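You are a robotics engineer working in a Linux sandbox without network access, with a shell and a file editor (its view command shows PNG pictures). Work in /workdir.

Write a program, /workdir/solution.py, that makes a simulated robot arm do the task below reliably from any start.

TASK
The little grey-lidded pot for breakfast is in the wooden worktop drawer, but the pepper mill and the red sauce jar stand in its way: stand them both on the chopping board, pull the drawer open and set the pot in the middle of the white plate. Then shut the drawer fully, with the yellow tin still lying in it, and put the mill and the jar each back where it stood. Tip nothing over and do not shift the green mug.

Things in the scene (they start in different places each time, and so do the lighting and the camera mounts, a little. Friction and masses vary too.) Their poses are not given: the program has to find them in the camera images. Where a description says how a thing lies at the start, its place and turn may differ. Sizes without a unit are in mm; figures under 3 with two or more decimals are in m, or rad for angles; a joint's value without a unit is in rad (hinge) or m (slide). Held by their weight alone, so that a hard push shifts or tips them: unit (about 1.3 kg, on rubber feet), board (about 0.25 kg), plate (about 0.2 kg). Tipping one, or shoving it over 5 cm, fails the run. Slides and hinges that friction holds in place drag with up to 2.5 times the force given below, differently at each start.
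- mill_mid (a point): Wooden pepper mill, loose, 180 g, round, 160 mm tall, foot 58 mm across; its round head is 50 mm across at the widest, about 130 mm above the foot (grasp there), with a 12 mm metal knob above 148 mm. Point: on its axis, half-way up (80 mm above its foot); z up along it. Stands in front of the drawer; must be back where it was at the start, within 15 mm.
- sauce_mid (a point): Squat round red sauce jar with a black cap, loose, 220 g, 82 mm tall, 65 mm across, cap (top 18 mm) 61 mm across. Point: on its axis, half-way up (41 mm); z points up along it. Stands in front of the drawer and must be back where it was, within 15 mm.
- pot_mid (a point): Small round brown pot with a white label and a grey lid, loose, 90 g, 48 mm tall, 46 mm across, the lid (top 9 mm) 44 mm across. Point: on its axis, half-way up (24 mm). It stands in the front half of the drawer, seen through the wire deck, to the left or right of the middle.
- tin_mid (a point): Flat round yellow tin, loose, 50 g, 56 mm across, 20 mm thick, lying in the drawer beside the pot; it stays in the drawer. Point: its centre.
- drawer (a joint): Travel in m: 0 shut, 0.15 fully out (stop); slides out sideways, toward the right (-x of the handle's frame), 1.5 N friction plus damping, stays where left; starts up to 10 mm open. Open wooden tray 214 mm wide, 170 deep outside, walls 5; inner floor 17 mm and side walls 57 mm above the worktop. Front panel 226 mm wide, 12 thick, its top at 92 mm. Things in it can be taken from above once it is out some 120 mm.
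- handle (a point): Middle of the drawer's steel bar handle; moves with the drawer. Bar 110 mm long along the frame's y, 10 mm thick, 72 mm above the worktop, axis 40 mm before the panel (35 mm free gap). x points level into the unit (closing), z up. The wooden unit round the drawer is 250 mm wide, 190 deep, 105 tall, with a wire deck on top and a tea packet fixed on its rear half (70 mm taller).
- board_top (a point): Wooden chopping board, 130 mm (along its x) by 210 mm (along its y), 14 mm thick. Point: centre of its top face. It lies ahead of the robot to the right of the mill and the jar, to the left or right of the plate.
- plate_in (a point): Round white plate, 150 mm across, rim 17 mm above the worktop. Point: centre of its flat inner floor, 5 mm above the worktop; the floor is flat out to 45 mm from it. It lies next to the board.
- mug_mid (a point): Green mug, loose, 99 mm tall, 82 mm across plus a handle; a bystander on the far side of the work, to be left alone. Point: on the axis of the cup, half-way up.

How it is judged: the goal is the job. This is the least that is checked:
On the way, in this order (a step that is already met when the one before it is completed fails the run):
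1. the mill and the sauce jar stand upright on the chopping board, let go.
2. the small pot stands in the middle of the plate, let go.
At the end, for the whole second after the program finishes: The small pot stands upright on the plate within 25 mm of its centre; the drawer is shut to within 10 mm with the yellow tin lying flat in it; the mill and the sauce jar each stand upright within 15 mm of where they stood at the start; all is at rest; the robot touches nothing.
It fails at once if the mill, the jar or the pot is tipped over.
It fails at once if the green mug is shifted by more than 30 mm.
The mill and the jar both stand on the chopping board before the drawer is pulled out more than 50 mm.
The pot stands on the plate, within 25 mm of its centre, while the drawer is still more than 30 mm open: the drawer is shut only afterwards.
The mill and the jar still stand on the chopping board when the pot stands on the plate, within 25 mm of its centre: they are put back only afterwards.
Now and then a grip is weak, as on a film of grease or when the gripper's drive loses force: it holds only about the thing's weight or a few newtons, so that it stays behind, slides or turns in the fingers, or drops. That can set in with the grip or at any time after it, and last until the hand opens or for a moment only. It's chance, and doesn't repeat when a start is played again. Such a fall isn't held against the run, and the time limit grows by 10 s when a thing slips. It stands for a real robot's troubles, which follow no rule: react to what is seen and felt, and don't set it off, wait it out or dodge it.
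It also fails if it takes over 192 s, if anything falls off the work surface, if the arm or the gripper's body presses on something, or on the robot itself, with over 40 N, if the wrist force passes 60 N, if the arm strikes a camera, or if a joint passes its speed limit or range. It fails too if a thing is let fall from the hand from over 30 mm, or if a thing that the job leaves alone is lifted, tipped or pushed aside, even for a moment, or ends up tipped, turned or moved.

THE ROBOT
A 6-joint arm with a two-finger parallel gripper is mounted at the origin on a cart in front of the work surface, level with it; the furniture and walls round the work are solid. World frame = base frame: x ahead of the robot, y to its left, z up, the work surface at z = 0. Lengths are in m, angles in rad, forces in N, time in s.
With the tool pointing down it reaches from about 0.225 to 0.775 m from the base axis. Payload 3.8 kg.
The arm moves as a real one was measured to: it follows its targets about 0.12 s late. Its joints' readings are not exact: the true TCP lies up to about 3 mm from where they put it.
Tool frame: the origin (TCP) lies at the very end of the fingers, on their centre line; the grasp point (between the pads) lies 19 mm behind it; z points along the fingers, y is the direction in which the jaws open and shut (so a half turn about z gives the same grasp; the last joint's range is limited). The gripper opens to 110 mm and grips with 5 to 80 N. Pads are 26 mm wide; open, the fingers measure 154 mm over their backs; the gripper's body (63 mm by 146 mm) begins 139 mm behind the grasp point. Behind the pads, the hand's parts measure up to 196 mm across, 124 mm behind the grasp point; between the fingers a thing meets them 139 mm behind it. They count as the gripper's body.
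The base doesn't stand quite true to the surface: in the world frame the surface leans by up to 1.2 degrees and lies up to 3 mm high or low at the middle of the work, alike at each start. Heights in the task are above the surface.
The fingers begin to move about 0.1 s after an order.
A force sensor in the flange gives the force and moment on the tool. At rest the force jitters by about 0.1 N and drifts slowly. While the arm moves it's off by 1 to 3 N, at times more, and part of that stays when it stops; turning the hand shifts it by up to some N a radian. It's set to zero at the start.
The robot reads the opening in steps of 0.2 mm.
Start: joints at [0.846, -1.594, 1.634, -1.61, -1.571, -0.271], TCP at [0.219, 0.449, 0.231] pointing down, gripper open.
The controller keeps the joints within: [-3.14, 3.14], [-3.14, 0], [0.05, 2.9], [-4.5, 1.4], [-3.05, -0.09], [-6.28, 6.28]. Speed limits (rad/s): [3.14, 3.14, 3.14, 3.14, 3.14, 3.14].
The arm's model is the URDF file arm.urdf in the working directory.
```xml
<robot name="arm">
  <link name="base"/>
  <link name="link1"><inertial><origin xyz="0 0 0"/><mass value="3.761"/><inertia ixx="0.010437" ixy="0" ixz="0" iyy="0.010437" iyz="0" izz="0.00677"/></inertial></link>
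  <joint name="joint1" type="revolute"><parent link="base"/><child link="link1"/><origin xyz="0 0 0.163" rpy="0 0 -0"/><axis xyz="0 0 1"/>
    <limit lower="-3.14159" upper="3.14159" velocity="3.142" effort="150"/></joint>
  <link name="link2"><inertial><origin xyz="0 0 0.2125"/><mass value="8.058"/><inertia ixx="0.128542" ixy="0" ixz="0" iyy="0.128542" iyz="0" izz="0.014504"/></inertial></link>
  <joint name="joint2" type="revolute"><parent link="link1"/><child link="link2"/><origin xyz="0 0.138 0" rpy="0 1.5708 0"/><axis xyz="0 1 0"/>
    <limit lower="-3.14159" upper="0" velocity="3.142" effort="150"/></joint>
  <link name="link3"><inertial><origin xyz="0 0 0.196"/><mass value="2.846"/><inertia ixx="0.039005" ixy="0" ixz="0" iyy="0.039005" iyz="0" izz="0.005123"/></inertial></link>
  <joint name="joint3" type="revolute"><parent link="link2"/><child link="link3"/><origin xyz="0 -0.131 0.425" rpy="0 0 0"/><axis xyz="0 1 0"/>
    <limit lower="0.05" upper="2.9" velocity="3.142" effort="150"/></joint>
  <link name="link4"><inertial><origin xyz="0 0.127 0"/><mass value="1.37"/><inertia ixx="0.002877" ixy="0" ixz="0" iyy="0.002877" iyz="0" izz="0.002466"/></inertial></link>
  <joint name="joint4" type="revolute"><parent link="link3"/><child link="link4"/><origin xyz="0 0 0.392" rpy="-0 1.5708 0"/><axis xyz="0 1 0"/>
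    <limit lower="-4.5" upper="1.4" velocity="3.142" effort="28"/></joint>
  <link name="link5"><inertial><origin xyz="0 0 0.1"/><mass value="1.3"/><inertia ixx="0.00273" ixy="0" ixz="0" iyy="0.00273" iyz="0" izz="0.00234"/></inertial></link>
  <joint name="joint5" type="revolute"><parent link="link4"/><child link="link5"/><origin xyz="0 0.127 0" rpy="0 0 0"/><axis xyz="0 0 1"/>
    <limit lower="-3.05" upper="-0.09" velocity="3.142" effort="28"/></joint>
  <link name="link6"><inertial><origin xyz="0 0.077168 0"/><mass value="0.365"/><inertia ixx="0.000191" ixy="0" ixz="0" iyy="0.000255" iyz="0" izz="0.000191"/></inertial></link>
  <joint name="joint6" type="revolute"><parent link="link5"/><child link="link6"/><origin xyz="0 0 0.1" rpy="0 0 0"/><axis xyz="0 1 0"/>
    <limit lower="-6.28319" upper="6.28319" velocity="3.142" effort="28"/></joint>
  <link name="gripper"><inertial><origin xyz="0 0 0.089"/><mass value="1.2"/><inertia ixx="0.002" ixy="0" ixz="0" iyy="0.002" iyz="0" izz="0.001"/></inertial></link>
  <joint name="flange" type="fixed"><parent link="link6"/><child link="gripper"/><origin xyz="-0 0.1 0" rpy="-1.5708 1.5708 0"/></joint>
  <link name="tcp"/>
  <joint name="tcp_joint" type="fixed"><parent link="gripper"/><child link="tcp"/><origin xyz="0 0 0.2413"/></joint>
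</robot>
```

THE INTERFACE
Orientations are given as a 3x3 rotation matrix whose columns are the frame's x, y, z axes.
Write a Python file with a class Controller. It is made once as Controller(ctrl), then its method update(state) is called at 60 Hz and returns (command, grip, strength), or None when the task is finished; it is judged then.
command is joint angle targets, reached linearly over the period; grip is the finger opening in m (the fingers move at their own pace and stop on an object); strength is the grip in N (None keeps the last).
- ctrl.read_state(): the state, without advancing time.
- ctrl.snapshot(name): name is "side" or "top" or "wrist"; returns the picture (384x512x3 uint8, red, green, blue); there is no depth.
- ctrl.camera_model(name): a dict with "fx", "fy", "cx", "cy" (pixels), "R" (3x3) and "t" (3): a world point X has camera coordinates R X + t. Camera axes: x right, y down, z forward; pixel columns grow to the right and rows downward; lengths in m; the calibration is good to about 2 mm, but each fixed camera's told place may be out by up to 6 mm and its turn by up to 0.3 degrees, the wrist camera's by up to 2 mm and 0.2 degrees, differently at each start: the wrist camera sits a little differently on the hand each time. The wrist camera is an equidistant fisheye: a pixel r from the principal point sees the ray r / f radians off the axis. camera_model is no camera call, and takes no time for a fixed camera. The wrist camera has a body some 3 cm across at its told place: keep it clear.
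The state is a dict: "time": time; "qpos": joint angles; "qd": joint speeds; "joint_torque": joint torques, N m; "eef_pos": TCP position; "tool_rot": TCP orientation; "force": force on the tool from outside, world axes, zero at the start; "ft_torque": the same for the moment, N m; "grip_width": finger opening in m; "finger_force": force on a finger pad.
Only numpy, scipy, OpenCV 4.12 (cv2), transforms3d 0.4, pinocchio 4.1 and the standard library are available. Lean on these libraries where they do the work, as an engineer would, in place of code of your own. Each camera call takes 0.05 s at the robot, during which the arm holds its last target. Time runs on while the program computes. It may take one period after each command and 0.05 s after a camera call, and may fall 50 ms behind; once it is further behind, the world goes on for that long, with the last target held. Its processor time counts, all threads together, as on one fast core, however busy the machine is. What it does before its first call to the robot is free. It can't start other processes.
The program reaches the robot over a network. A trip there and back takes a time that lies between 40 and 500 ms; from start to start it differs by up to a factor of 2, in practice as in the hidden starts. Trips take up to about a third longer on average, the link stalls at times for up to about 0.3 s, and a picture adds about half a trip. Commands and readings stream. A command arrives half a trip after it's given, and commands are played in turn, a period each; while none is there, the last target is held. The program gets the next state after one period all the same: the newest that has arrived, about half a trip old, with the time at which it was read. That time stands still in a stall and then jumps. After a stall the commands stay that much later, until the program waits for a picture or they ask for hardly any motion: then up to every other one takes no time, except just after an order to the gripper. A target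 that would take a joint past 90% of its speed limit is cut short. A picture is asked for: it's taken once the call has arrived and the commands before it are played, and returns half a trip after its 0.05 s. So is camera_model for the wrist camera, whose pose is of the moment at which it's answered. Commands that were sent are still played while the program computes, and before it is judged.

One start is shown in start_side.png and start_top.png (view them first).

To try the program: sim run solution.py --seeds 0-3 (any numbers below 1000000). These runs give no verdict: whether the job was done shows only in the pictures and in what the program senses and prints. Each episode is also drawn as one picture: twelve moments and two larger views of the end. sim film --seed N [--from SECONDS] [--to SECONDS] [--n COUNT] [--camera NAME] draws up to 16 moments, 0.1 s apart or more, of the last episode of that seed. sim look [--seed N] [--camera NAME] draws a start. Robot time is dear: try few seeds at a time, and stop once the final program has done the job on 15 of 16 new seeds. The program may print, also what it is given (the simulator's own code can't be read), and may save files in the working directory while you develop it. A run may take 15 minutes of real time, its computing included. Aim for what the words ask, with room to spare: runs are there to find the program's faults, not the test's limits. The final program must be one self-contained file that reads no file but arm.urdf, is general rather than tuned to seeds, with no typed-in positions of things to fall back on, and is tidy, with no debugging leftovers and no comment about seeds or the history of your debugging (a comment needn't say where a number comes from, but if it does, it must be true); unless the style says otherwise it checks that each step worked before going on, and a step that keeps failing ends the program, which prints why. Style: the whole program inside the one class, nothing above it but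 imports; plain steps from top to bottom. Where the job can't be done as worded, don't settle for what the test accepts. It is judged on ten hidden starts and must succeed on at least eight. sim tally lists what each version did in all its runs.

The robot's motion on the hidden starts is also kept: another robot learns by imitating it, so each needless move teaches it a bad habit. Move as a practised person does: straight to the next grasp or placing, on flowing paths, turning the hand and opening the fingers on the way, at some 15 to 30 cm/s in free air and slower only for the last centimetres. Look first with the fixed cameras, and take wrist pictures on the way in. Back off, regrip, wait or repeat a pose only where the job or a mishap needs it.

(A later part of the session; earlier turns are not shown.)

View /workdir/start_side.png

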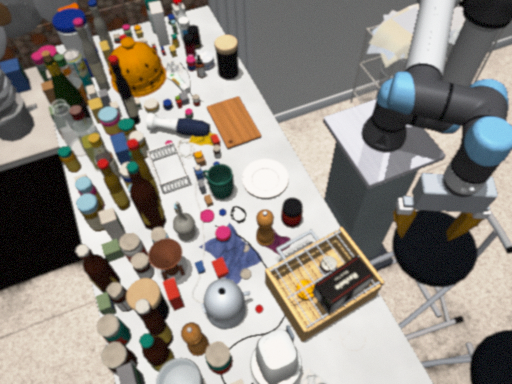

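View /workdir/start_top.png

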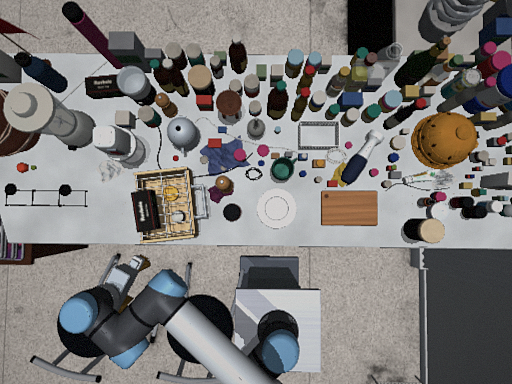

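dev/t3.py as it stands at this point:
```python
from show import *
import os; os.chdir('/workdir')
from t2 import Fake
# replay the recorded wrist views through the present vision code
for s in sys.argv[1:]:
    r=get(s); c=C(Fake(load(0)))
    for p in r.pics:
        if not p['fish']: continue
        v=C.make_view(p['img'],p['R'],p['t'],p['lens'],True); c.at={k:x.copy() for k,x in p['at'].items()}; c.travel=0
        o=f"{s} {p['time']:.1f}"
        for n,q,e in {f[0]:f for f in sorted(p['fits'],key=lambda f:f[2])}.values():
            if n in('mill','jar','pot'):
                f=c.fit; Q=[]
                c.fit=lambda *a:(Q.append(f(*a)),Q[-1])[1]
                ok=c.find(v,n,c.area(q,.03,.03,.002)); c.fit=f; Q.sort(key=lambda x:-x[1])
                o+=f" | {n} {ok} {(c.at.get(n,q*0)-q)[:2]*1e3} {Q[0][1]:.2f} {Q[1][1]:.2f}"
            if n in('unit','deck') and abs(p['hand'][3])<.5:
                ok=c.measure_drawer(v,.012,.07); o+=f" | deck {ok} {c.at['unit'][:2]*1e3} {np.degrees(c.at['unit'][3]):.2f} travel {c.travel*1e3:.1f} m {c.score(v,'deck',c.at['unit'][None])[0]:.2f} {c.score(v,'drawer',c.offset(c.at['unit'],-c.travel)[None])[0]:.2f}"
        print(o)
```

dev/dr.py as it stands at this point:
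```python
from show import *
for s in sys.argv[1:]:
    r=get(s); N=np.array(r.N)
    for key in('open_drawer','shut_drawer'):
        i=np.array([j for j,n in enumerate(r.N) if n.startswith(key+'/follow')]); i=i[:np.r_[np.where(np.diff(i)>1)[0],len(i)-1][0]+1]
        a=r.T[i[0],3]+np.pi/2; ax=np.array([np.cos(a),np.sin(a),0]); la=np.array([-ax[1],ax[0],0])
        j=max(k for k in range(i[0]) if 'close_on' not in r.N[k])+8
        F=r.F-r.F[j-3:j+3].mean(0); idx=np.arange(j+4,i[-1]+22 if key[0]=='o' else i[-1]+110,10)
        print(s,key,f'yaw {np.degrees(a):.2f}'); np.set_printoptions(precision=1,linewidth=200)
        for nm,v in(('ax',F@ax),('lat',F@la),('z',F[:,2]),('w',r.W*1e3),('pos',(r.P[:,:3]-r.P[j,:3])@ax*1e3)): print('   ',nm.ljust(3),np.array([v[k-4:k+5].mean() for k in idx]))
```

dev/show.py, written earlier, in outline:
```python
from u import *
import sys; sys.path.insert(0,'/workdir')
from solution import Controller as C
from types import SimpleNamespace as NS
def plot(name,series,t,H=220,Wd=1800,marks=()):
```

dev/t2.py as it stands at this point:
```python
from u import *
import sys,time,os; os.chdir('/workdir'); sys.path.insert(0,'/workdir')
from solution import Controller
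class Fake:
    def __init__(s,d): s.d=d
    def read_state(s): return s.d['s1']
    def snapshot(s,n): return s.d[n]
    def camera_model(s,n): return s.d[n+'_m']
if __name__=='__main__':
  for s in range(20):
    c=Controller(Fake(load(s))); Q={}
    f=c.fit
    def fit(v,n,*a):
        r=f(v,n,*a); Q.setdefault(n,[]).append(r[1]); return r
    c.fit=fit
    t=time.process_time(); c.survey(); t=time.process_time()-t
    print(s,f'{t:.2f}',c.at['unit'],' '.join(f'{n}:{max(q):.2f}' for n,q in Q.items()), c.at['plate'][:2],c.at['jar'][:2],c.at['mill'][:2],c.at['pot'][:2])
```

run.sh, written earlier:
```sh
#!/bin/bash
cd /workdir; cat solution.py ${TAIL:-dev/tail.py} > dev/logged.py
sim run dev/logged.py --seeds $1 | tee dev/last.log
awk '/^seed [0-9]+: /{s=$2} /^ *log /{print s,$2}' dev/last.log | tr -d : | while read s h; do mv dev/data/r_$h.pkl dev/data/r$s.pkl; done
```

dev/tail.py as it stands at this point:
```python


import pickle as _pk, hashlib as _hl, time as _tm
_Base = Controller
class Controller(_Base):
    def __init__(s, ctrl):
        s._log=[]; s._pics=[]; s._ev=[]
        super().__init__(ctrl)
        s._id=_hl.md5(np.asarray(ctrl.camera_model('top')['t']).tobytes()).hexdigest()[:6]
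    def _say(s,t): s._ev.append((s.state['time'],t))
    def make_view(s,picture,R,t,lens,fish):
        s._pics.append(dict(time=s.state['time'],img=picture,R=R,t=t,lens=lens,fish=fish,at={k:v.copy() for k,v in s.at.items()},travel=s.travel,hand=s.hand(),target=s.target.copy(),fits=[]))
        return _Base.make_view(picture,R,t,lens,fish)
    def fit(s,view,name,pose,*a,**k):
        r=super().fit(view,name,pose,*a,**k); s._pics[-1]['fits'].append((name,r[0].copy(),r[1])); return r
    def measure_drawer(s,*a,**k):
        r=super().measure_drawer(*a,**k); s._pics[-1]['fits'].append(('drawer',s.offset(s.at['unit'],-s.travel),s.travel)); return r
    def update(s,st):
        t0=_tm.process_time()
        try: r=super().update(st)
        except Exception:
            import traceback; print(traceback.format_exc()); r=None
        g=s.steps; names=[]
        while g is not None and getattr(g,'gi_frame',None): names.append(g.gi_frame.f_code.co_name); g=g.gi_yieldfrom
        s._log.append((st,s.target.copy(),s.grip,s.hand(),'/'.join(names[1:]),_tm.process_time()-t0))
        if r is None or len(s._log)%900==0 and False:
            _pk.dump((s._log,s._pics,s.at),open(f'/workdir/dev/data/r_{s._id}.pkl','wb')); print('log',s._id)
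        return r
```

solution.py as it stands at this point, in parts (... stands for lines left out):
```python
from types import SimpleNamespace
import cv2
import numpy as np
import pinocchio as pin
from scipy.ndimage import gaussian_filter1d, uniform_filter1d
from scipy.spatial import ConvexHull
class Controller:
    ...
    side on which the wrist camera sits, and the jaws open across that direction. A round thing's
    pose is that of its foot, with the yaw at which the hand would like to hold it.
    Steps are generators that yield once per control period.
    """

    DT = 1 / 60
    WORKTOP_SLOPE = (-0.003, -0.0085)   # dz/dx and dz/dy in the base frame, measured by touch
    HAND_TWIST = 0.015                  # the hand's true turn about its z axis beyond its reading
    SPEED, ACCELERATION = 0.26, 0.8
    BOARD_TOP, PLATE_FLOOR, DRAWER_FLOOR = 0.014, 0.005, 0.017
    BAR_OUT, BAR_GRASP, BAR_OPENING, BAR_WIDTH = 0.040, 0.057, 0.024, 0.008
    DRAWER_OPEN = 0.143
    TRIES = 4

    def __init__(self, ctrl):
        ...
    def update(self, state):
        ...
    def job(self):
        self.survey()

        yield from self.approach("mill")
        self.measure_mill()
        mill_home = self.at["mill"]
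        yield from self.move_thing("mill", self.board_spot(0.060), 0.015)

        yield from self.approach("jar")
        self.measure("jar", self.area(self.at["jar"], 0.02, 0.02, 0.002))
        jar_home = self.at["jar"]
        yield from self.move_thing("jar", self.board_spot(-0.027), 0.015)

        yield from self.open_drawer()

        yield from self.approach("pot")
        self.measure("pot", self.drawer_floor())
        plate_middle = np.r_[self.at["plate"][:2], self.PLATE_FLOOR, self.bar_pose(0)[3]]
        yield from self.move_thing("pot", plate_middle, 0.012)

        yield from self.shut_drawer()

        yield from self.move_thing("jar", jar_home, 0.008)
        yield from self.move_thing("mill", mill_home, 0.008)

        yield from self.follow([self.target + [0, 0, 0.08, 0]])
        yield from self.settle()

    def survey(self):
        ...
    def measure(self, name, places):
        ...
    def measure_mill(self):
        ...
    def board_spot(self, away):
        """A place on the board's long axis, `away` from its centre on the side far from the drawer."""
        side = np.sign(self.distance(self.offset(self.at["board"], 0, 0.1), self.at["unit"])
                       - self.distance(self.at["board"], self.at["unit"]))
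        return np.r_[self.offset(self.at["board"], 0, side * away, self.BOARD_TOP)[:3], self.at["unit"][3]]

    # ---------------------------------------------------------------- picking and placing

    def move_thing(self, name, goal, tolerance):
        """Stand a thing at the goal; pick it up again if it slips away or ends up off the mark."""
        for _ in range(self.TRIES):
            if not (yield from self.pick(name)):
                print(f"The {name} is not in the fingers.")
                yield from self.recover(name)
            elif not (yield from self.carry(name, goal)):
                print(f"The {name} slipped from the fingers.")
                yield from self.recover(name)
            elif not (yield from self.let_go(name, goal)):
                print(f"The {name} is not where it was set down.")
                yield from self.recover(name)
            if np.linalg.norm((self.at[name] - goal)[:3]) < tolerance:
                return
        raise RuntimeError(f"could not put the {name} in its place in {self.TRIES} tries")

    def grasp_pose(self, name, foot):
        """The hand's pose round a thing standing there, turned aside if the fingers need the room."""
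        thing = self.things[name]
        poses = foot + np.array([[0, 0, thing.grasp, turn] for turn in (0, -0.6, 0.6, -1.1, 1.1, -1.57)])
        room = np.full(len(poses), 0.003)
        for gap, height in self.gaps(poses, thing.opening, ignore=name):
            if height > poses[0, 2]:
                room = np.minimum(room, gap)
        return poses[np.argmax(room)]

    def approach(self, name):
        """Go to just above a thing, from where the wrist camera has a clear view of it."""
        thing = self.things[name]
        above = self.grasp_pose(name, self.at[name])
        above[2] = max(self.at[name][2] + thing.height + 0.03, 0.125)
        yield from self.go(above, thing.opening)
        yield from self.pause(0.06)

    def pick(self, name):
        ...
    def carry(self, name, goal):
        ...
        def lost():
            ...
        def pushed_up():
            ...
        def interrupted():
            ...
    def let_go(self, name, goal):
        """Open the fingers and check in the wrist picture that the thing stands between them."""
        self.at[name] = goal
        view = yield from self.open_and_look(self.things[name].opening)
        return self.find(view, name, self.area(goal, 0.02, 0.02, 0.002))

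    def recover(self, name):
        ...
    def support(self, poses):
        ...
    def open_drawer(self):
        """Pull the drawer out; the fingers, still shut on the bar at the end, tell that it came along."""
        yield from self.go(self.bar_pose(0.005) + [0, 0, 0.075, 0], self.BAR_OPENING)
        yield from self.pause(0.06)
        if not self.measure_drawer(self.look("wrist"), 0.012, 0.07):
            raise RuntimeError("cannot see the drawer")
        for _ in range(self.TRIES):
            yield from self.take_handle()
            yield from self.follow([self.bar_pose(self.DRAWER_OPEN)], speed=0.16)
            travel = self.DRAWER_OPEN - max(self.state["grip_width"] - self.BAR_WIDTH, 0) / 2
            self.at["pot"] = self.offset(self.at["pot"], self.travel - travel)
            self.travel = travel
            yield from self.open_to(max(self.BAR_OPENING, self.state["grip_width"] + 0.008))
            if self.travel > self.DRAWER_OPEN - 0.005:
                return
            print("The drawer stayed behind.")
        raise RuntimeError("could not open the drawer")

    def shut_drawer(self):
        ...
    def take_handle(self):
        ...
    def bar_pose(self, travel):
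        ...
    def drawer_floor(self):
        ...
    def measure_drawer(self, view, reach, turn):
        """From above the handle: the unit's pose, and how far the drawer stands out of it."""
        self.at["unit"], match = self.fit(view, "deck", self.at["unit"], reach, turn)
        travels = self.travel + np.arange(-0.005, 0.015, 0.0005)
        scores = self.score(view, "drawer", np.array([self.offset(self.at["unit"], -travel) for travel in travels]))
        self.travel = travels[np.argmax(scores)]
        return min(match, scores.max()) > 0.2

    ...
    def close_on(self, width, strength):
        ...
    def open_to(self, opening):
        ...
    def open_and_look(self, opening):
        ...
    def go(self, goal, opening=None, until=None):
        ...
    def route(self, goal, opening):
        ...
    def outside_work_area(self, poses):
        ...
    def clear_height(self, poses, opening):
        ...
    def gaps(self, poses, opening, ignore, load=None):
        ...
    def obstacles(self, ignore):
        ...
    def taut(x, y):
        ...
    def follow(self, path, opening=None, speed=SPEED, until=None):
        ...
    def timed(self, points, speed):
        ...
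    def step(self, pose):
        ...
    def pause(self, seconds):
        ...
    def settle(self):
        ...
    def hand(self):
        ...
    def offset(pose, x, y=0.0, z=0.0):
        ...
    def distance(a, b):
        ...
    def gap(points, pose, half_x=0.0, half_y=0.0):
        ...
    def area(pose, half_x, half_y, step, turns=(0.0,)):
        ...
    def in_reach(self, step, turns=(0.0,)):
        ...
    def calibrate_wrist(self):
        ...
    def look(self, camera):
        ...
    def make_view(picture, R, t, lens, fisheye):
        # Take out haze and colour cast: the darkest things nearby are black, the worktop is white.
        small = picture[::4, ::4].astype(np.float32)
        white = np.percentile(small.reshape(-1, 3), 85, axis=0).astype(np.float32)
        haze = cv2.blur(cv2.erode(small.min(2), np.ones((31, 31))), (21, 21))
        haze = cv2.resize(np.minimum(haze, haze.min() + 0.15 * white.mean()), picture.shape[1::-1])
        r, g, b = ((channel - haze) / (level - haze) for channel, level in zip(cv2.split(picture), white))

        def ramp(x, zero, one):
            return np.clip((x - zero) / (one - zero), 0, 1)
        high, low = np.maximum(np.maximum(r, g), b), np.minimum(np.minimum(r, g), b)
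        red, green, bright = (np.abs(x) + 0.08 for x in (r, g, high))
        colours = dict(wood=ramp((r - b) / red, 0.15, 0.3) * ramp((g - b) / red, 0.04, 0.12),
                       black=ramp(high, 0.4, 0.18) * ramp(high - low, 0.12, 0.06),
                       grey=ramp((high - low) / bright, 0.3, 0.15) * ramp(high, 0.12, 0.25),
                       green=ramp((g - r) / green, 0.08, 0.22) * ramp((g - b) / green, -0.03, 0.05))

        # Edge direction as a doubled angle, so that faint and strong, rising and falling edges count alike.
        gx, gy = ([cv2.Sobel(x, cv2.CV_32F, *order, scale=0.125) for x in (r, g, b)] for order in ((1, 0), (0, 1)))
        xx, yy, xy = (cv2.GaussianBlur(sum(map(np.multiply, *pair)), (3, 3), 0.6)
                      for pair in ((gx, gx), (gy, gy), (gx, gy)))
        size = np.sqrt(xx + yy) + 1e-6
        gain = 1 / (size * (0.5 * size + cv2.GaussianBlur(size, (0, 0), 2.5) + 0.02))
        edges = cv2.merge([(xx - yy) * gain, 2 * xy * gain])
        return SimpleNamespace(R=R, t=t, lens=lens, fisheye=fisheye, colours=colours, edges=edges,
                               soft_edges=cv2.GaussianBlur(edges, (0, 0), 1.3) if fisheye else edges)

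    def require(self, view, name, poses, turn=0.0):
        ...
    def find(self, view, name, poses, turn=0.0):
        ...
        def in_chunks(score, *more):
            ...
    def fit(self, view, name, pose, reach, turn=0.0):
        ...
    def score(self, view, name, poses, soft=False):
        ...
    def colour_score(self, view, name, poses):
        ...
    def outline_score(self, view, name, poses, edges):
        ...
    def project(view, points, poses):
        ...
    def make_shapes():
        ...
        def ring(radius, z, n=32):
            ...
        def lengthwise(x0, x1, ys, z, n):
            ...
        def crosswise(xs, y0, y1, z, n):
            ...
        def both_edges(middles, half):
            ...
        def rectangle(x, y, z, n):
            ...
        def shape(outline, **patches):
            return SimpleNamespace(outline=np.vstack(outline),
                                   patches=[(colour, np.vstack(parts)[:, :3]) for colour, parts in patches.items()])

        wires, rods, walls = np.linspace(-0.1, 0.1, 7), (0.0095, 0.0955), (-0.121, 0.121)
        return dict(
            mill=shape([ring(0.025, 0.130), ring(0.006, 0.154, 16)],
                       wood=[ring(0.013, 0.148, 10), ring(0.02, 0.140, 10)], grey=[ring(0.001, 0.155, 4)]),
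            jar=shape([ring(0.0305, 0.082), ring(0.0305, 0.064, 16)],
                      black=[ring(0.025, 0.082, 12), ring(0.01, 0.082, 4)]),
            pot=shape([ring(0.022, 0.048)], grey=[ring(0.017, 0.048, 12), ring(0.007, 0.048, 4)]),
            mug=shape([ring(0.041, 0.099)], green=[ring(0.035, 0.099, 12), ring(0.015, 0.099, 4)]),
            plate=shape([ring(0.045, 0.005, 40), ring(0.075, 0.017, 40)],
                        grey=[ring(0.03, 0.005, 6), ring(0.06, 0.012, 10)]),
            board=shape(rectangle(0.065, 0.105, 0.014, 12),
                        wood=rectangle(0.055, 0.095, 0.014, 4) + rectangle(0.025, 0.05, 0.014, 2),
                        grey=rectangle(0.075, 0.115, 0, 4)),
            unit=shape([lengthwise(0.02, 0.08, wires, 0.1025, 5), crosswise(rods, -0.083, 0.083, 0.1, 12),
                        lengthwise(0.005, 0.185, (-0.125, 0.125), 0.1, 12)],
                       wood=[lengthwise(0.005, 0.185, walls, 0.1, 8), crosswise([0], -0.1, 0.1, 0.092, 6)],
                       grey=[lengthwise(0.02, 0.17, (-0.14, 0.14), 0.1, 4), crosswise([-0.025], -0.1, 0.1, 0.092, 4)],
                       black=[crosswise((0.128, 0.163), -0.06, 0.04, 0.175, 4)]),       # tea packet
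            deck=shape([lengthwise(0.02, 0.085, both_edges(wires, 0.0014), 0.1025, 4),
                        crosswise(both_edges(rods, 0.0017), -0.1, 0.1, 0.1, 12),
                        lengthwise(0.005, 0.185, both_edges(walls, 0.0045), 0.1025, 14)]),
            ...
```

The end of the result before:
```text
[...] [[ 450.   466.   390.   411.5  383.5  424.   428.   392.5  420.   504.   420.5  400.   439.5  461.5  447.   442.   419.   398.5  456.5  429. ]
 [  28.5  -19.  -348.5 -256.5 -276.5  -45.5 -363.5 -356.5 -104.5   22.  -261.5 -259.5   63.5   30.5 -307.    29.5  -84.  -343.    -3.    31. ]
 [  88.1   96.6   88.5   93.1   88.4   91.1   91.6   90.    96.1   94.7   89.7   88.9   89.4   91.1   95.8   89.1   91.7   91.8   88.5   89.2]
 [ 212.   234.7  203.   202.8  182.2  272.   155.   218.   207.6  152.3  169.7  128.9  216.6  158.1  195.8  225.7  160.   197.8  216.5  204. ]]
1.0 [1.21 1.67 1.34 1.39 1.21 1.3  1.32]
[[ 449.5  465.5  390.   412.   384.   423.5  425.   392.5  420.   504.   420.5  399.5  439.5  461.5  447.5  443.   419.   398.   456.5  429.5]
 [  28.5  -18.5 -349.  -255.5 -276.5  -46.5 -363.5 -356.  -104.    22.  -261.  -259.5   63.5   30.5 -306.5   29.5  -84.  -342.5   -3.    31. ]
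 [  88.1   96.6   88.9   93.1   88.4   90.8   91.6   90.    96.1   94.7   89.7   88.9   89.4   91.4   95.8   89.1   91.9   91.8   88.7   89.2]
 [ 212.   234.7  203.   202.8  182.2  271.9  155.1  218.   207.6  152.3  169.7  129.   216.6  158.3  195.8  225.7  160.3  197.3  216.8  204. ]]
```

```bash
cd /workdir; cat > dev/ed.py <<'E'
s=open('/workdir/solution.py').read()
def between(a,b,new):
    global s
    i=s.index(a); j=s.index(b,i); s=s[:i]+new+s[j:]
def rep(a,b):
    global s
    assert s.count(a)==1,(a,s.count(a)); s=s.replace(a,b)
def done(): open('/workdir/solution.py','w').write(s)
E
cd dev; python3 - <<'E'
from ed import *
rep('''        return SimpleNamespace(R=R, t=t, lens=lens, fisheye=fisheye, colours=colours, edges=edges,
                               soft_edges=cv2.GaussianBlur(edges, (0, 0), 1.3) if fisheye else edges)
''','''        soft = cv2.GaussianBlur(edges, (0, 0), 1.3 if fisheye else 0.8)
        return SimpleNamespace(R=R, t=t, lens=lens, fisheye=fisheye, colours=colours,
                               edges=edges if fisheye else soft, soft_edges=soft)
''')
rep('''0.1025, 14)]),''','''0.1025, 14)],
                       grey=[crosswise(rods, -0.01, 0.09, 0.1, 12)]),''')
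rep("return min(match, scores.max()) > 0.2","return min(match, scores.max()) > 0.9")
done()
E
OPENBLAS_NUM_THREADS=1 python3 t3.py 0 1 2 3 4 5 | grep deck
```

```text
0 19.3 | deck True [448.8808 338.706 ] 89.31 travel 8.5 m 1.11 1.40 | pot True [0. 0.] 1.46 1.34
0 35.6 | deck True [447.9003 337.9183] 88.74 travel 0.5 m 1.22 1.20
1 19.9 | deck True [466.6895 373.2043] 98.25 travel 3.0 m 1.09 1.49 | pot True [-1.0271  0.0875] 1.59 1.57
1 36.1 | deck True [465.841  373.5891] 98.14 travel -0.0 m 1.22 1.29
2 15.4 | deck True [442.5753 330.8572] 90.34 travel 5.5 m 1.08 1.45 | pot True [0. 0.] 1.47 1.31
2 34.9 | deck True [441.7025 330.7759] 90.11 travel -0.0 m 1.19 1.29
3 16.3 | pot False [-412.132  -414.2792] 1.16 1.15 | deck True [461.9296 353.3511] 94.58 travel 1.5 m 1.07 1.41
3 37.5 | deck True [461.2465 352.0788] 94.47 travel 0.5 m 1.22 1.30
4 16.3 | deck True [457.284  316.8405] 90.11 travel 5.5 m 1.06 1.43 | pot True [0. 0.] 1.55 1.33
4 34.8 | deck True [457.021  316.0638] 90.23 travel -0.5 m 1.19 1.22
5 20.4 | pot True [0. 0.] 1.48 1.24 | deck True [455.5092 392.5127] 92.06 travel 0.5 m 1.07 1.47
5 37.6 | deck True [454.3036 392.4787] 91.60 travel -0.0 m 1.16 1.23
```

```bash
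cd /workdir; sed -i 's/scores.max()) > 0.9/scores.max()) > 0.75/' solution.py
python3 - <<'E'
s=open('dev/tail.py').read()
s=s.replace("        if r is None or len(s._log)%900==0 and False:\n","        odd='carry' in names and st['grip_width']<.004 and not getattr(s,'_odd',0) or np.linalg.norm(st['force'])>35\n        s._odd='carry' in names and st['grip_width']<.004\n        if r is None or odd:\n")
s=s.replace("_pk.dump((s._log,s._pics,s.at),open(f'/workdir/dev/data/r_{s._id}.pkl','wb')); print('log',s._id)","_pk.dump((s._log,s._pics,s.at),open(f'/workdir/dev/data/r_{s._id}.pkl','wb')); print('log',s._id)")
open('dev/tail.py','w').write(s)
E
sed -i 's/| tr -d : | while/| tr -d : | uniq | while/' dev/run.sh
dev/run.sh 6-9; cd dev; python3 dr.py 6 7 8 9 | grep -E "drawer|lat|ax"; python3 show.py 6
```

View /workdir/dev/p.png

```text
seed 6: ran (49.68 s, 0.42 s of it while the program computed)
  peaks (forces smoothed over 0.04 s; joint_speed as a share of its limit): {'wrist_N': 8.28, 'joint_speed': 0.59}
  printed:
    Done.
    log 85d89a
seed 7: ran (50.51 s, 0.22 s of it while the program computed)
  peaks (forces smoothed over 0.04 s; joint_speed as a share of its limit): {'wrist_N': 8.04, 'joint_speed': 0.59}
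  printed:
    Done.
    log 079e6b
seed 8: ran (56.44 s, 0.45 s of it while the program computed)
  peaks (forces smoothed over 0.04 s; joint_speed as a share of its limit): {'wrist_N': 8.46, 'joint_speed': 0.58}
  printed:
    Done.
    log 42842b
seed 9: ran (52.83 s, 0.4 s of it while the program computed)
  peaks (forces smoothed over 0.04 s; joint_speed as a share of its limit): {'wrist_N': 6.92, 'joint_speed': 0.58}
  printed:
    Done.
    log bfde5a
seed 6 drawn, picture: /workdir/pics/film_32_6.png
seed 7 drawn, picture: /workdir/pics/film_32_7.png
seed 8 drawn, picture: /workdir/pics/film_32_8.png
seed 9 drawn, picture: /workdir/pics/film_32_9.png
4 run
6 open_drawer yaw 92.52
    ax  [ 0.  -0.  -0.4 -0.7 -0.7  2.8  4.5  4.   3.1  2.9  1.9  2.4  2.3]
    lat [0.2 0.7 0.7 0.9 1.  0.4 1.8 3.9 5.9 5.4 4.5 4.5 4.4]
6 shut_drawer yaw 92.52
    ax  [-0.5  0.4  1.4  1.6 -0.5 -4.2 -3.1 -2.4 -1.1 -1.5 -1.7 -2.1 -1.9 -2.2 -2.9 -6.1 -1.7  0.3  0.3  1.   1.9  1.6]
    lat [ 0.2 -0.4 -0.4 -0.3 -0.1  0.  -1.1 -2.5 -3.5 -4.4 -4.3 -4.9 -5.3 -5.  -5.2 -4.1 -1.4 -1.1 -0.6 -0.8 -1.5 -0.9]
7 open_drawer yaw 91.15
    ax  [ 0.3 -0.4 -0.2  0.4  3.5  2.4  2.2  3.1  2.   2.2  1.9  2.5  0.8]
    lat [ 0.2  0.1  0.  -0.  -0.9  0.3  2.8  4.2  4.   3.8  3.8  3.6  0.8]
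7 shut_drawer yaw 91.15
    ax  [-0.1  0.1  0.5 -0.1 -3.3 -3.3 -3.2 -3.2 -2.6 -1.8 -1.8 -2.  -2.3 -2.5 -6.4 -3.  -0.7 -0.7 -0.9  1.2  1.5  0.6]
    lat [-0.1 -0.1  0.1  0.2  0.2  0.3 -1.5 -3.5 -3.4 -4.1 -4.  -4.7 -5.  -4.9 -4.  -1.  -0.1 -0.2 -0.3  0.1  0.7  0.3]
8 open_drawer yaw 96.07
    ax  [ 0.4 -0.3 -1.7  0.7  5.3  4.2  3.8  4.   3.2  2.5  2.8  2.9  0.4]
    lat [-0.1  0.   0.4  0.1  0.3  1.7  2.4  3.5  2.7  4.   3.8  3.7  0.4]
8 shut_drawer yaw 96.07
    ax  [ 0.1  1.3  2.3  1.2 -3.8 -3.8 -3.3 -2.7 -3.1 -2.5 -2.7 -2.5 -2.7 -4.5 -7.4  0.2  0.1 -0.4  1.3  1.9  1.  -1.8]
    lat [-0.  -0.1  0.   0.2  0.8  0.6  0.2 -0.4 -2.4 -2.8 -3.6 -3.9 -3.5 -3.3 -2.  -0.2 -0.2  0.2 -0.6  0.2 -0.5 -0.5]
9 open_drawer yaw 95.73
    ax  [-0.  -0.   0.9  1.1  1.5  3.9  3.7  3.6  3.2  2.3  2.   2.5  1.9]
    lat [ 0.   0.2  0.1 -0.   0.  -0.   0.8  2.2  1.2  2.1  2.1  1.5  1.8]
9 shut_drawer yaw 95.73
    ax  [-0.3  0.3  0.8 -0.4 -4.2 -2.8 -3.8 -3.1 -4.  -2.3 -2.8 -2.2 -2.8 -2.9 -3.3 -6.8 -2.7 -0.7 -0.6 -0.1  1.4  0.5]
    lat [-0.1 -0.6 -0.4 -0.4  0.2 -0.  -1.3 -0.4 -0.9 -1.1 -0.9 -1.7 -1.4 -1.2 -1.1 -1.  -0.6 -0.7 -0.3  0.1 -0.7  0.5]
0.3 lag 0.1 | unit 459.5 286.5 0 91.8 q1.240 | board 424.5 -66.5 0 0.5 q1.845 | mug 570.0 24.0 0 0.0 q1.446 | plate 424.5 -363.5 0 0.0 q1.414 | pot 411.1 347.5 17 91.8 q1.377 | mill 520.6 145.9 0 91.8 q1.423 | jar 408.2 155.3 0 91.8 q1.705
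3.1 lag 0.6 | mill 524.0 149.0 0 91.8 q1.720
7.7 lag 0.0 | mill 426.1 -123.4 14 91.8 q1.675
9.9 lag 0.3 | jar 410.9 164.9 0 91.8 q1.654
14.2 lag 0.0 | jar 428.8 -38.6 14 91.8 q1.482
16.9 lag 0.4 | deck 462.1 292.3 0 92.5 q1.093 | drawer 462.6 281.3 0 92.5 q0.011
22.1 lag 0.3 | pot 416.5 224.7 17 92.5 q1.568
28.5 lag 0.0 | pot 426.7 -361.7 5 2.5 q1.707
34.4 lag 0.0 | deck 459.9 291.2 0 91.5 q1.217 | drawer 459.9 290.7 0 91.5 q0.000
40.6 lag 0.0 | jar 412.4 165.2 0 91.8 q1.543
47.0 lag 0.0 | mill 524.7 150.0 0 91.8 q1.632
cpu [(np.float64(0.0), np.float64(0.441)), (np.float64(2.7), np.float64(0.147)), (np.float64(4.6), np.float64(0.026)), (np.float64(7.5), np.float64(0.081)), (np.float64(9.7), np.float64(0.045)), (np.float64(14.0), np.float64(0.051)), (np.float64(16.5), np.float64(0.094)), (np.float64(21.8), np.float64(0.041)), (np.float64(28.3), np.float64(0.064)), (np.float64(34.2), np.float64(0.071)), (np.float64(40.4), np.float64(0.048)), (np.float64(46.8), np.float64(0.049))]
```

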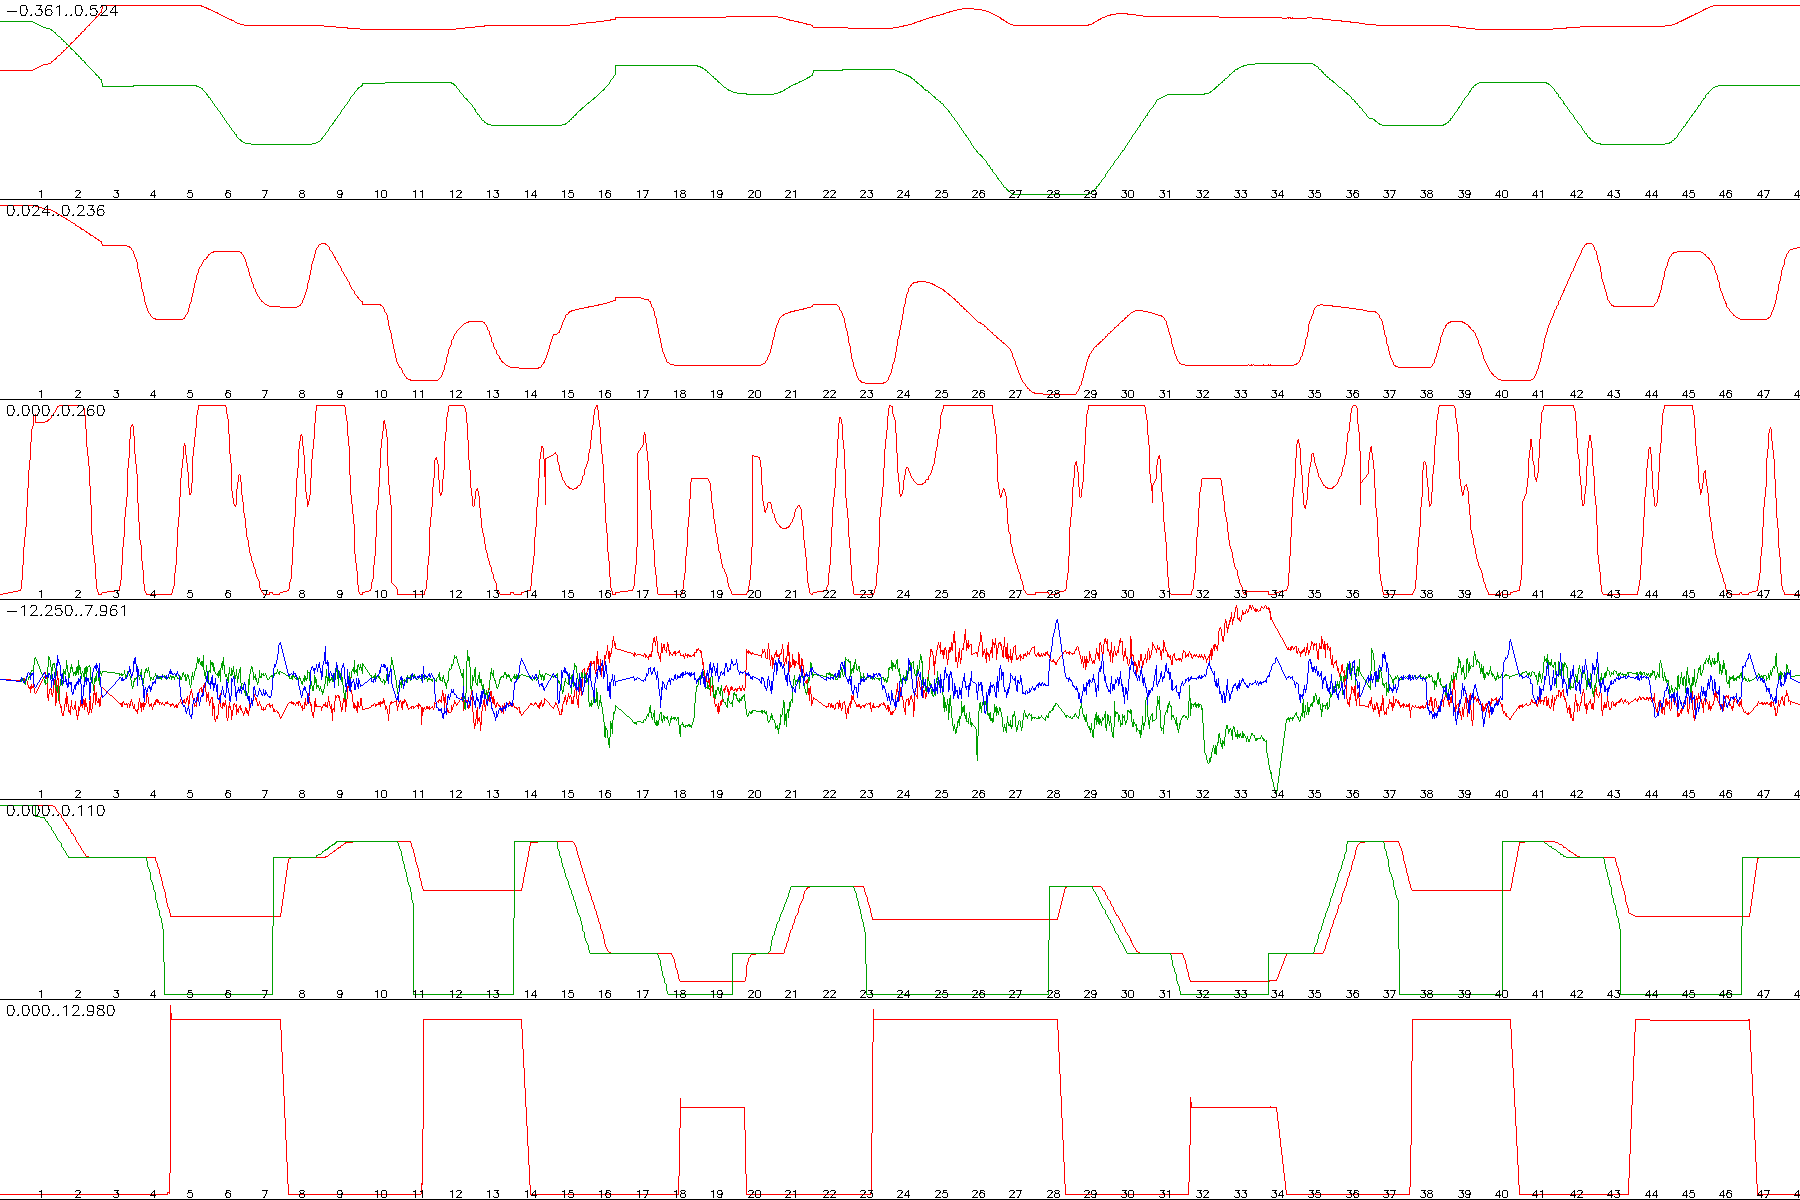

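```bash
cd /workdir/dev; cat > a8.py <<'E'
from show import *
import os; os.chdir('/workdir')
from t2 import Fake
c=C(Fake(load(0))); np.set_printoptions(precision=2,linewidth=220)
def mk(p): return C.make_view(p['img'],p['R'],p['t'],p['lens'],p['fish'])
def bestfit(p): return max(p['fits'],key=lambda f:f[2])[1]
c.shapes['b']=NS(outline=c.shapes['board'].outline,patches=[])
for s in sys.argv[1:]:
    r=get(s); P=r.pics
    if len(P)!=11: continue
    bt=P[1]['at']['board']; bw=[c.fit(mk(P[i]),'b',P[2]['at']['board'],.008,.03)[0] for i in(2,4)]
    d=[c.fit(mk(P[i]),'deck',P[6]['at']['unit'],.008,.03)[0][3] for i in(1,3,5,6,8,9,10)]
    print(s,'board yaw wrist-top',[round(np.degrees(b[3]-bt[3]),2) for b in bw],'deck',np.degrees(d),'top',np.degrees(P[1]['at']['unit'][3]).round(2))
    for a,b in((1,2),(3,4),(6,7)):
        print('    lag',(P[a]['hand']-P[a]['target'])[:3]*1e3,'release offset',(bestfit(P[b])-P[b]['hand'])[:2]*1e3)
    print('    final',[(bestfit(P[b])-P[b]['hand'])[:2]*1e3 for b in(9,10)])
E
OPENBLAS_NUM_THREADS=1 python3 a8.py 0 1 2 4 5 6 7 8 9
```

```text
0 board yaw wrist-top [np.float64(1.38), np.float64(1.26)] deck [89.54 89.54 89.2  89.66 88.74 89.54 89.66] top 88.05
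    lag [-0.21  0.27  0.05] release offset [-0.43  1.29]
    lag [-0.06 -0.35  0.04] release offset [ 1.68 -1.5 ]
    lag [ 0.07 -0.16 -0.03] release offset [ 1.51 -0.97]
    final [array([ 1.51, -0.3 ]), array([ 0.24, -0.28])]
1 board yaw wrist-top [np.float64(1.03), np.float64(1.6)] deck [98.25 97.68 98.25 98.94 98.14 98.25 98.37] top 96.88
    lag [-0.3   0.12 -0.05] release offset [-2.54  1.41]
    lag [-0.03 -0.28  0.02] release offset [-0.76 -0.27]
    lag [-0.04 -0.17 -0.01] release offset [-0.24 -0.23]
    final [array([-0.49, -0.33]), array([ 0.3 , -0.22])]
2 board yaw wrist-top [np.float64(0.57), np.float64(1.95)] deck [89.89 90.11 90.23 91.49 90.11 90.   89.89] top 88.05
    lag [-0.34  0.22 -0.02] release offset [-0.75  0.18]
    lag [-0.01 -0.31  0.08] release offset [ 1.51 -0.17]
    lag [-0.09 -0.22 -0.04] release offset [ 0.76 -1.5 ]
    final [array([1.27, 0.19]), array([0.75, 0.7 ])]
4 board yaw wrist-top [np.float64(2.41), np.float64(2.29)] deck [90.11 90.11 90.11 90.57 90.23 90.11 90.57] top 88.4
    lag [-0.27  0.43  0.03] release offset [-1.24  1.52]
    lag [-0.1  -0.3   0.07] release offset [1.53 0.21]
    lag [-0.07 -0.16 -0.07] release offset [0.51 0.28]
    final [array([ 1.24, -0.02]), array([ 0.44, -0.51])]
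5 board yaw wrist-top [np.float64(1.49), np.float64(1.26)] deck [91.83 92.06 92.18 92.41 91.6  91.95 91.72] top 91.6
    lag [-0.05  0.04 -0.  ] release offset [-1.1   1.69]
    lag [-0.15 -0.32 -0.02] release offset [ 1.79 -0.63]
    lag [-0.06 -0.13 -0.05] release offset [ 1.5  -1.99]
    final [array([1.5 , 0.05]), array([ 1.26, -0.71])]
6 board yaw wrist-top [np.float64(0.0), np.float64(0.0)] deck [91.38 91.83 92.52 92.52 91.49 91.95 92.18] top 91.83
    lag [-0.44  0.38 -0.03] release offset [-2.27 -0.08]
    lag [-0.07 -0.27  0.04] release offset [ 1.05 -2.22]
    lag [ 0.15 -0.28 -0.02] release offset [-1.2  -1.33]
    final [array([1.48, 0.32]), array([0.71, 1.01])]
7 board yaw wrist-top [np.float64(0.0), np.float64(0.57)] deck [90.69 90.69 91.15 90.92 90.57 90.46 90.69] top 90.46
    lag [-0.3   0.17 -0.01] release offset [-5.04  2.21]
    lag [-0.03 -0.2   0.02] release offset [ 0.24 -0.51]
    lag [ 0.08 -0.13 -0.  ] release offset [-1.25 -0.25]
    final [array([ 0.24, -0.5 ]), array([ 0.27, -1.  ])]
8 board yaw wrist-top [np.float64(0.0), np.float64(0.11)] deck [95.39 95.73 96.07 95.84 95.39 95.61 95.5 ] top 95.84
    lag [-0.15  0.18  0.03] release offset [-1.26  0.15]
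    lag [-0.11 -0.33 -0.01] release offset [ 0.03 -0.29]
    lag [ 0.02 -0.05 -0.01] release offset [-0.48 -0.3 ]
    final [array([ 0.29, -0.44]), array([0.17, 0.76])]
9 board yaw wrist-top [np.float64(1.26), np.float64(1.03)] deck [95.84 95.61 95.73 95.96 95.73 95.61 95.84] top 94.7
    lag [-0.28  0.23 -0.02] release offset [-2.29  0.29]
    lag [ 0.02 -0.26  0.05] release offset [ 1.57 -0.85]
    lag [ 0.12 -0.18 -0.01] release offset [-1.64 -1.39]
    final [array([ 1.52, -0.36]), array([2.47, 0.46])]
```

```bash
cd /workdir/dev; python3 show.py 7 2 10; python3 - <<'E'
from show import *
S=C.make_shapes(); l=[]
for s,i in((7,1),(7,2),(7,10),(9,10)):
    p=get(s).pics[i]; n,q,e=max(p['fits'],key=lambda f:f[2]); im=cv2.resize(p['img'],None,fx=3,fy=3,interpolation=cv2.INTER_CUBIC)
    u_,v_=C.project(NS(R=p['R'],t=p['t'],lens=p['lens'],fisheye=True),S[n].outline[:,:3],q[None])
    for a,b in zip(u_[0],v_[0]): cv2.circle(im,(int(3*a+1.5),int(3*b+1.5)),1,(255,0,0),-1)
    l.append(im[450:900,540:990])
save('t.png',tile(l,4))
E
```

View /workdir/dev/t.png

View /workdir/dev/p.png

```text
0.3 lag 0.0 | unit 464.5 342.0 0 90.5 q1.315 | board 450.0 -56.5 0 0.2 q1.842 | mug 584.5 -10.0 0 0.0 q1.650 | plate 392.0 -356.0 0 0.0 q1.561 | pot 418.0 401.6 17 90.5 q1.393 | mill 520.1 207.4 0 90.5 q1.395 | jar 417.5 217.6 0 90.5 q1.822
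2.8 lag 0.4 | mill 521.3 208.5 0 90.5 q1.715
7.6 lag 0.0 | mill 446.5 -113.3 14 90.5 q1.683
10.0 lag 0.2 | jar 416.2 225.9 0 90.5 q1.629
14.8 lag 0.0 | jar 451.4 -29.0 14 90.5 q1.465
17.5 lag 0.3 | deck 464.5 345.7 0 91.1 q1.061 | drawer 464.5 343.2 0 91.1 q0.002
22.4 lag 0.2 | pot 418.5 269.3 17 91.1 q1.725
29.0 lag 0.0 | pot 392.0 -355.3 5 1.1 q1.672
34.9 lag 0.0 | deck 463.5 345.0 0 90.6 q1.236 | drawer 463.5 344.5 0 90.6 q0.000
41.3 lag 0.0 | jar 416.4 225.4 0 90.5 q1.511
48.1 lag 0.0 | mill 521.6 207.5 0 90.5 q1.690
cpu [(np.float64(0.0), np.float64(0.633)), (np.float64(2.5), np.float64(0.048)), (np.float64(7.4), np.float64(0.085)), (np.float64(9.8), np.float64(0.039)), (np.float64(14.6), np.float64(0.043)), (np.float64(17.2), np.float64(0.054)), (np.float64(22.0), np.float64(0.048)), (np.float64(28.8), np.float64(0.052)), (np.float64(34.7), np.float64(0.049)), (np.float64(41.0), np.float64(0.071)), (np.float64(47.9), np.float64(0.039))]
```

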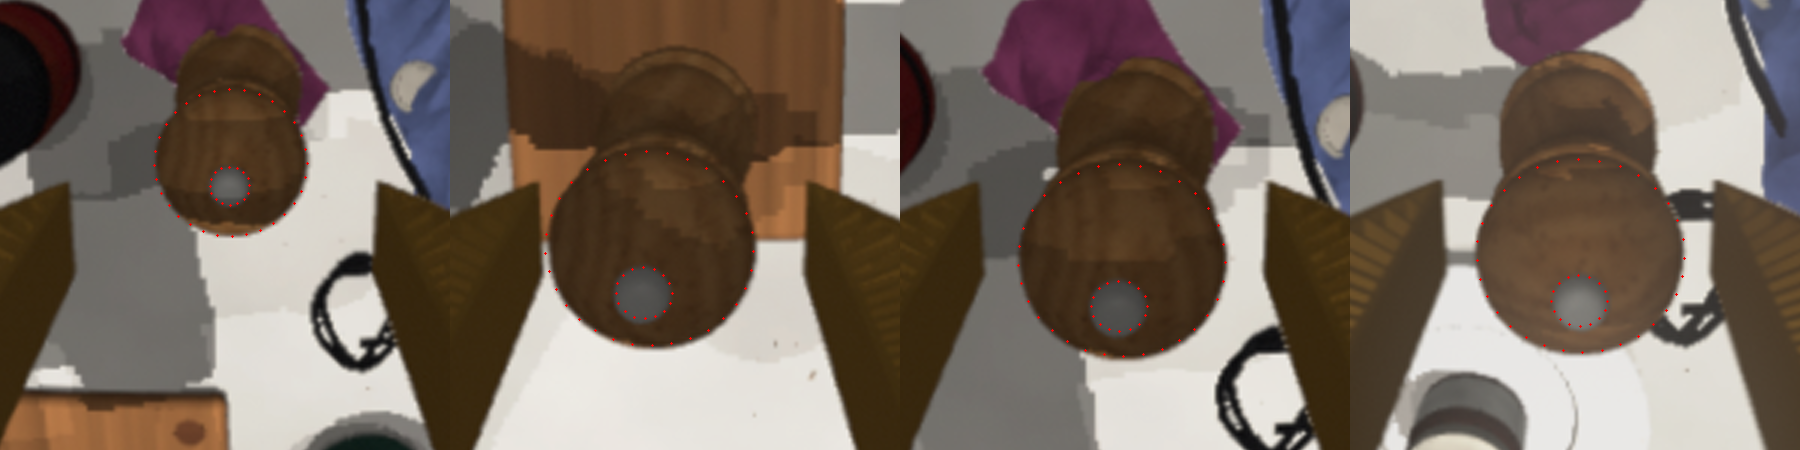

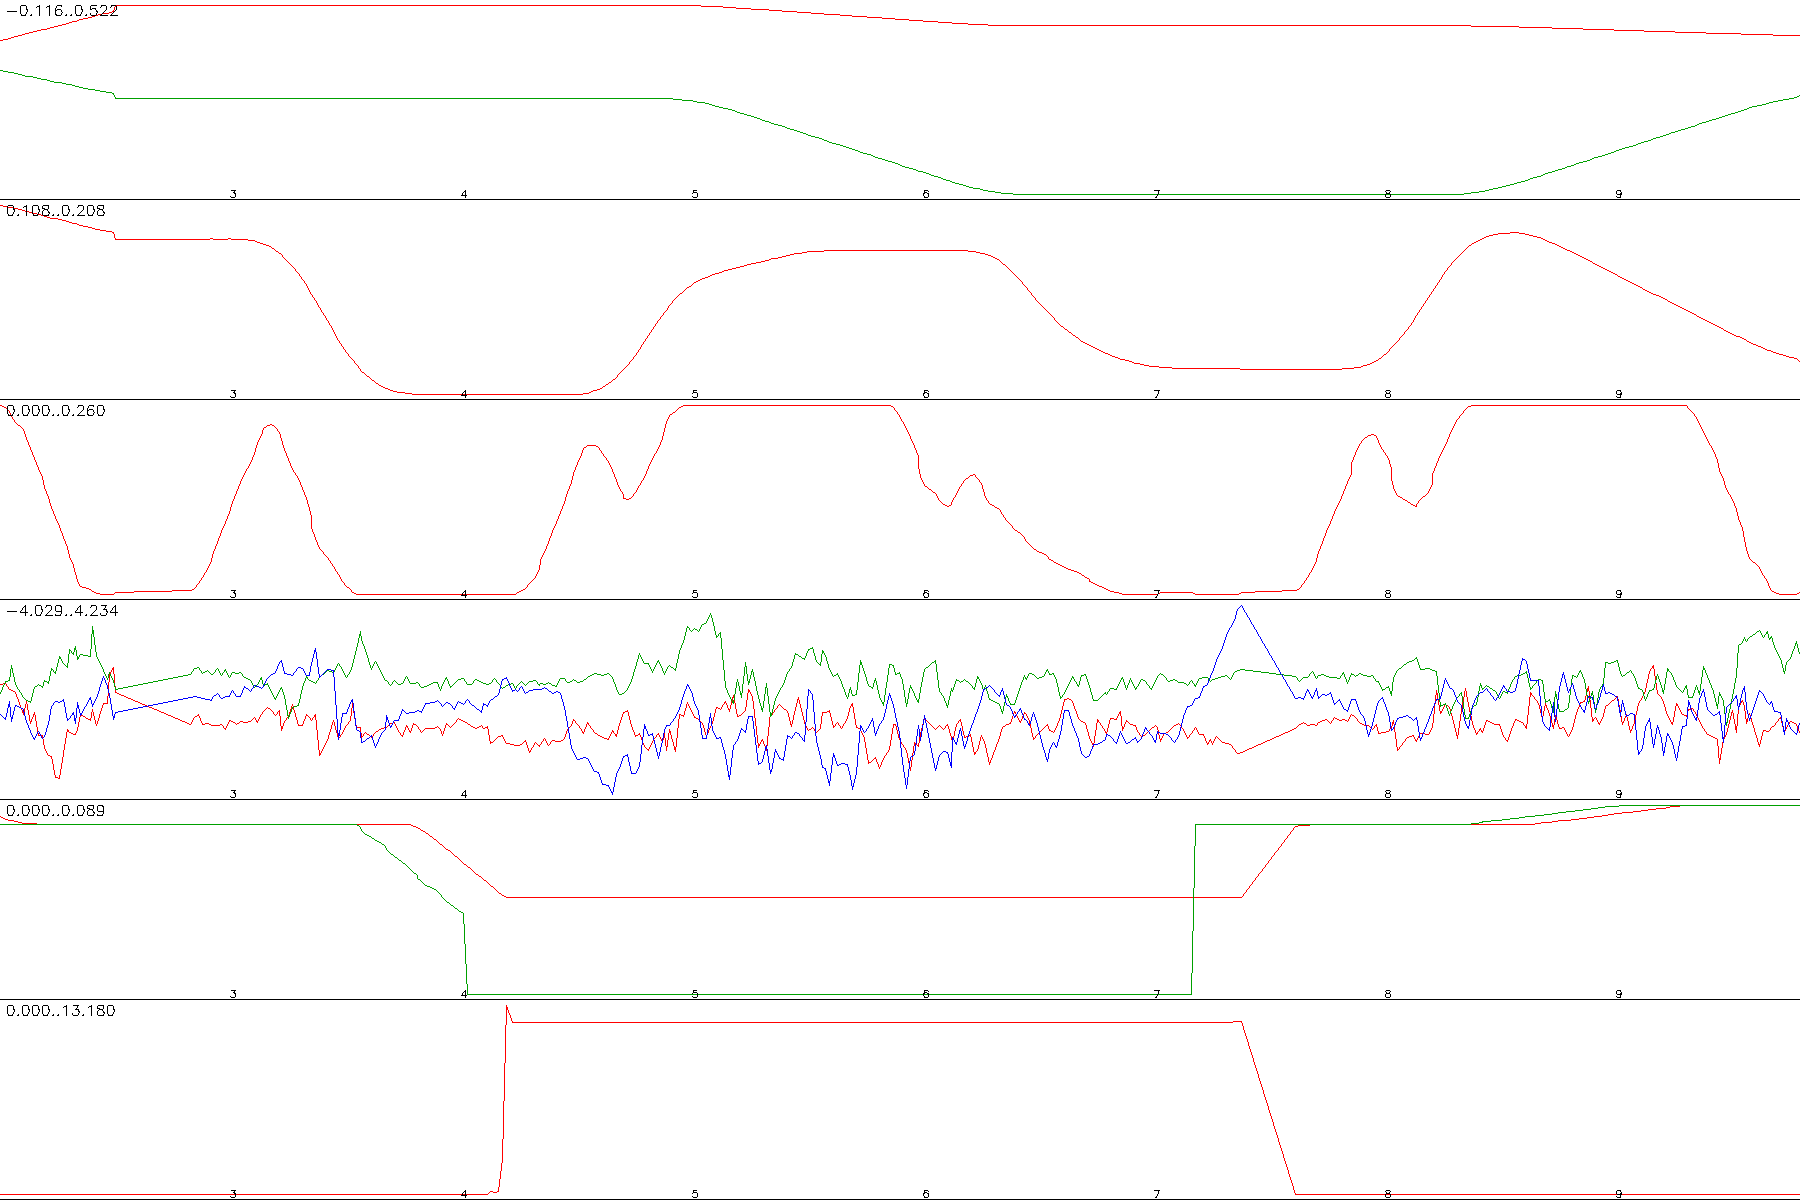

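```bash
cd /workdir/dev; python3 - <<'E'
from ed import *
import ed
rep("HAND_TWIST = 0.015 ","HAND_TWIST = 0.022 ")
rep("    TRIES = 4\n","    TOLERANCE, TRIES = 0.010, 4\n")
for a in ("(0.060), 0.015)","(-0.027), 0.015)"): rep(a,a.replace(", 0.015",""))
rep("plate_middle, 0.012)","plate_middle)"); rep("jar_home, 0.008)","jar_home)"); rep("mill_home, 0.008)","mill_home)")
between("    def move_thing(","    def grasp_pose",'''    def move_thing(self, name, goal):
        """Stand a thing at the goal; pick it up again if it slips away or ends up off the mark."""
        for _ in range(self.TRIES):
            if not (yield from self.pick(name)):
                print(f"The {name} is not in the fingers.")
            elif not (yield from self.carry(name, goal)):
                print(f"The {name} slipped from the fingers.")
            elif not (yield from self.let_go(name, goal)):
                print(f"The {name} is not where it was set down.")
            else:
                return
            yield from self.recover(name)
            if np.linalg.norm((self.at[name] - goal)[:3]) < self.TOLERANCE:
                return
        raise RuntimeError(f"could not put the {name} in its place in {self.TRIES} tries")

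''')
rep('''        return self.find(view, name, self.area(goal, 0.02, 0.02, 0.002))
''','''        if not self.find(view, name, self.area(goal, 0.02, 0.02, 0.002)):
            return False
        if self.distance(self.at[name], goal) < 0.005:      # no more than it may still be rocking
            self.at[name] = goal
        return self.distance(self.at[name], goal) < self.TOLERANCE
''')
ed.s=ed.s.replace("self.pause(0.06)","self.pause(0.12)")
done()
E
cat tail.py > tail_fault.py; cat >> tail_fault.py <<'E'

_Logged = Controller
class Controller(_Logged):
    """Dev only: loosen the fingers for a moment during chosen carries."""
    PLAN = eval(open('/workdir/dev/plan.txt').read())   # carry number -> (ticks after its start, ticks loose)
    def __init__(s, ctrl):
        s._n=0; s._k=0; super().__init__(ctrl)
    def carry(s,name,goal):
        s._n+=1; s._k=0; s._w=s.state['grip_width']
        return (yield from super().carry(name,goal))
    def update(s,st):
        r=super().update(st); s._k+=1
        if r and s.held and s._n in s.PLAN:
            a,n=s.PLAN[s._n]
            if s._k==a: print('inject',s.held,round(st['time'],1),s.target.round(3))
            if a<=s._k<a+n: return r[0],s._w+.008,r[2]
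        return r
E
echo "{1:(2,28),3:(2,28),5:(2,24),7:(60,14),9:(60,14)}" > plan.txt; cd ..; TAIL=dev/tail_fault.py dev/run.sh 10
```

```text
seed 10: ran (28.22 s, 0.24 s of it while the program computed)
  peaks (forces smoothed over 0.04 s; joint_speed as a share of its limit): {'wrist_N': 5.63, 'joint_speed': 0.59}
  printed:
    inject mill 4.1 [0.408 0.15  0.108 1.567]
    log cae9ad
    The mill slipped from the fingers.
    inject jar 15.9 [0.516 0.174 0.04  1.567]
    log cae9ad
    The jar slipped from the fingers.
    Stopped: the handle is not in the fingers
    log cae9ad
seed 10 drawn, picture: /workdir/pics/film_33_10.png
1 run
```

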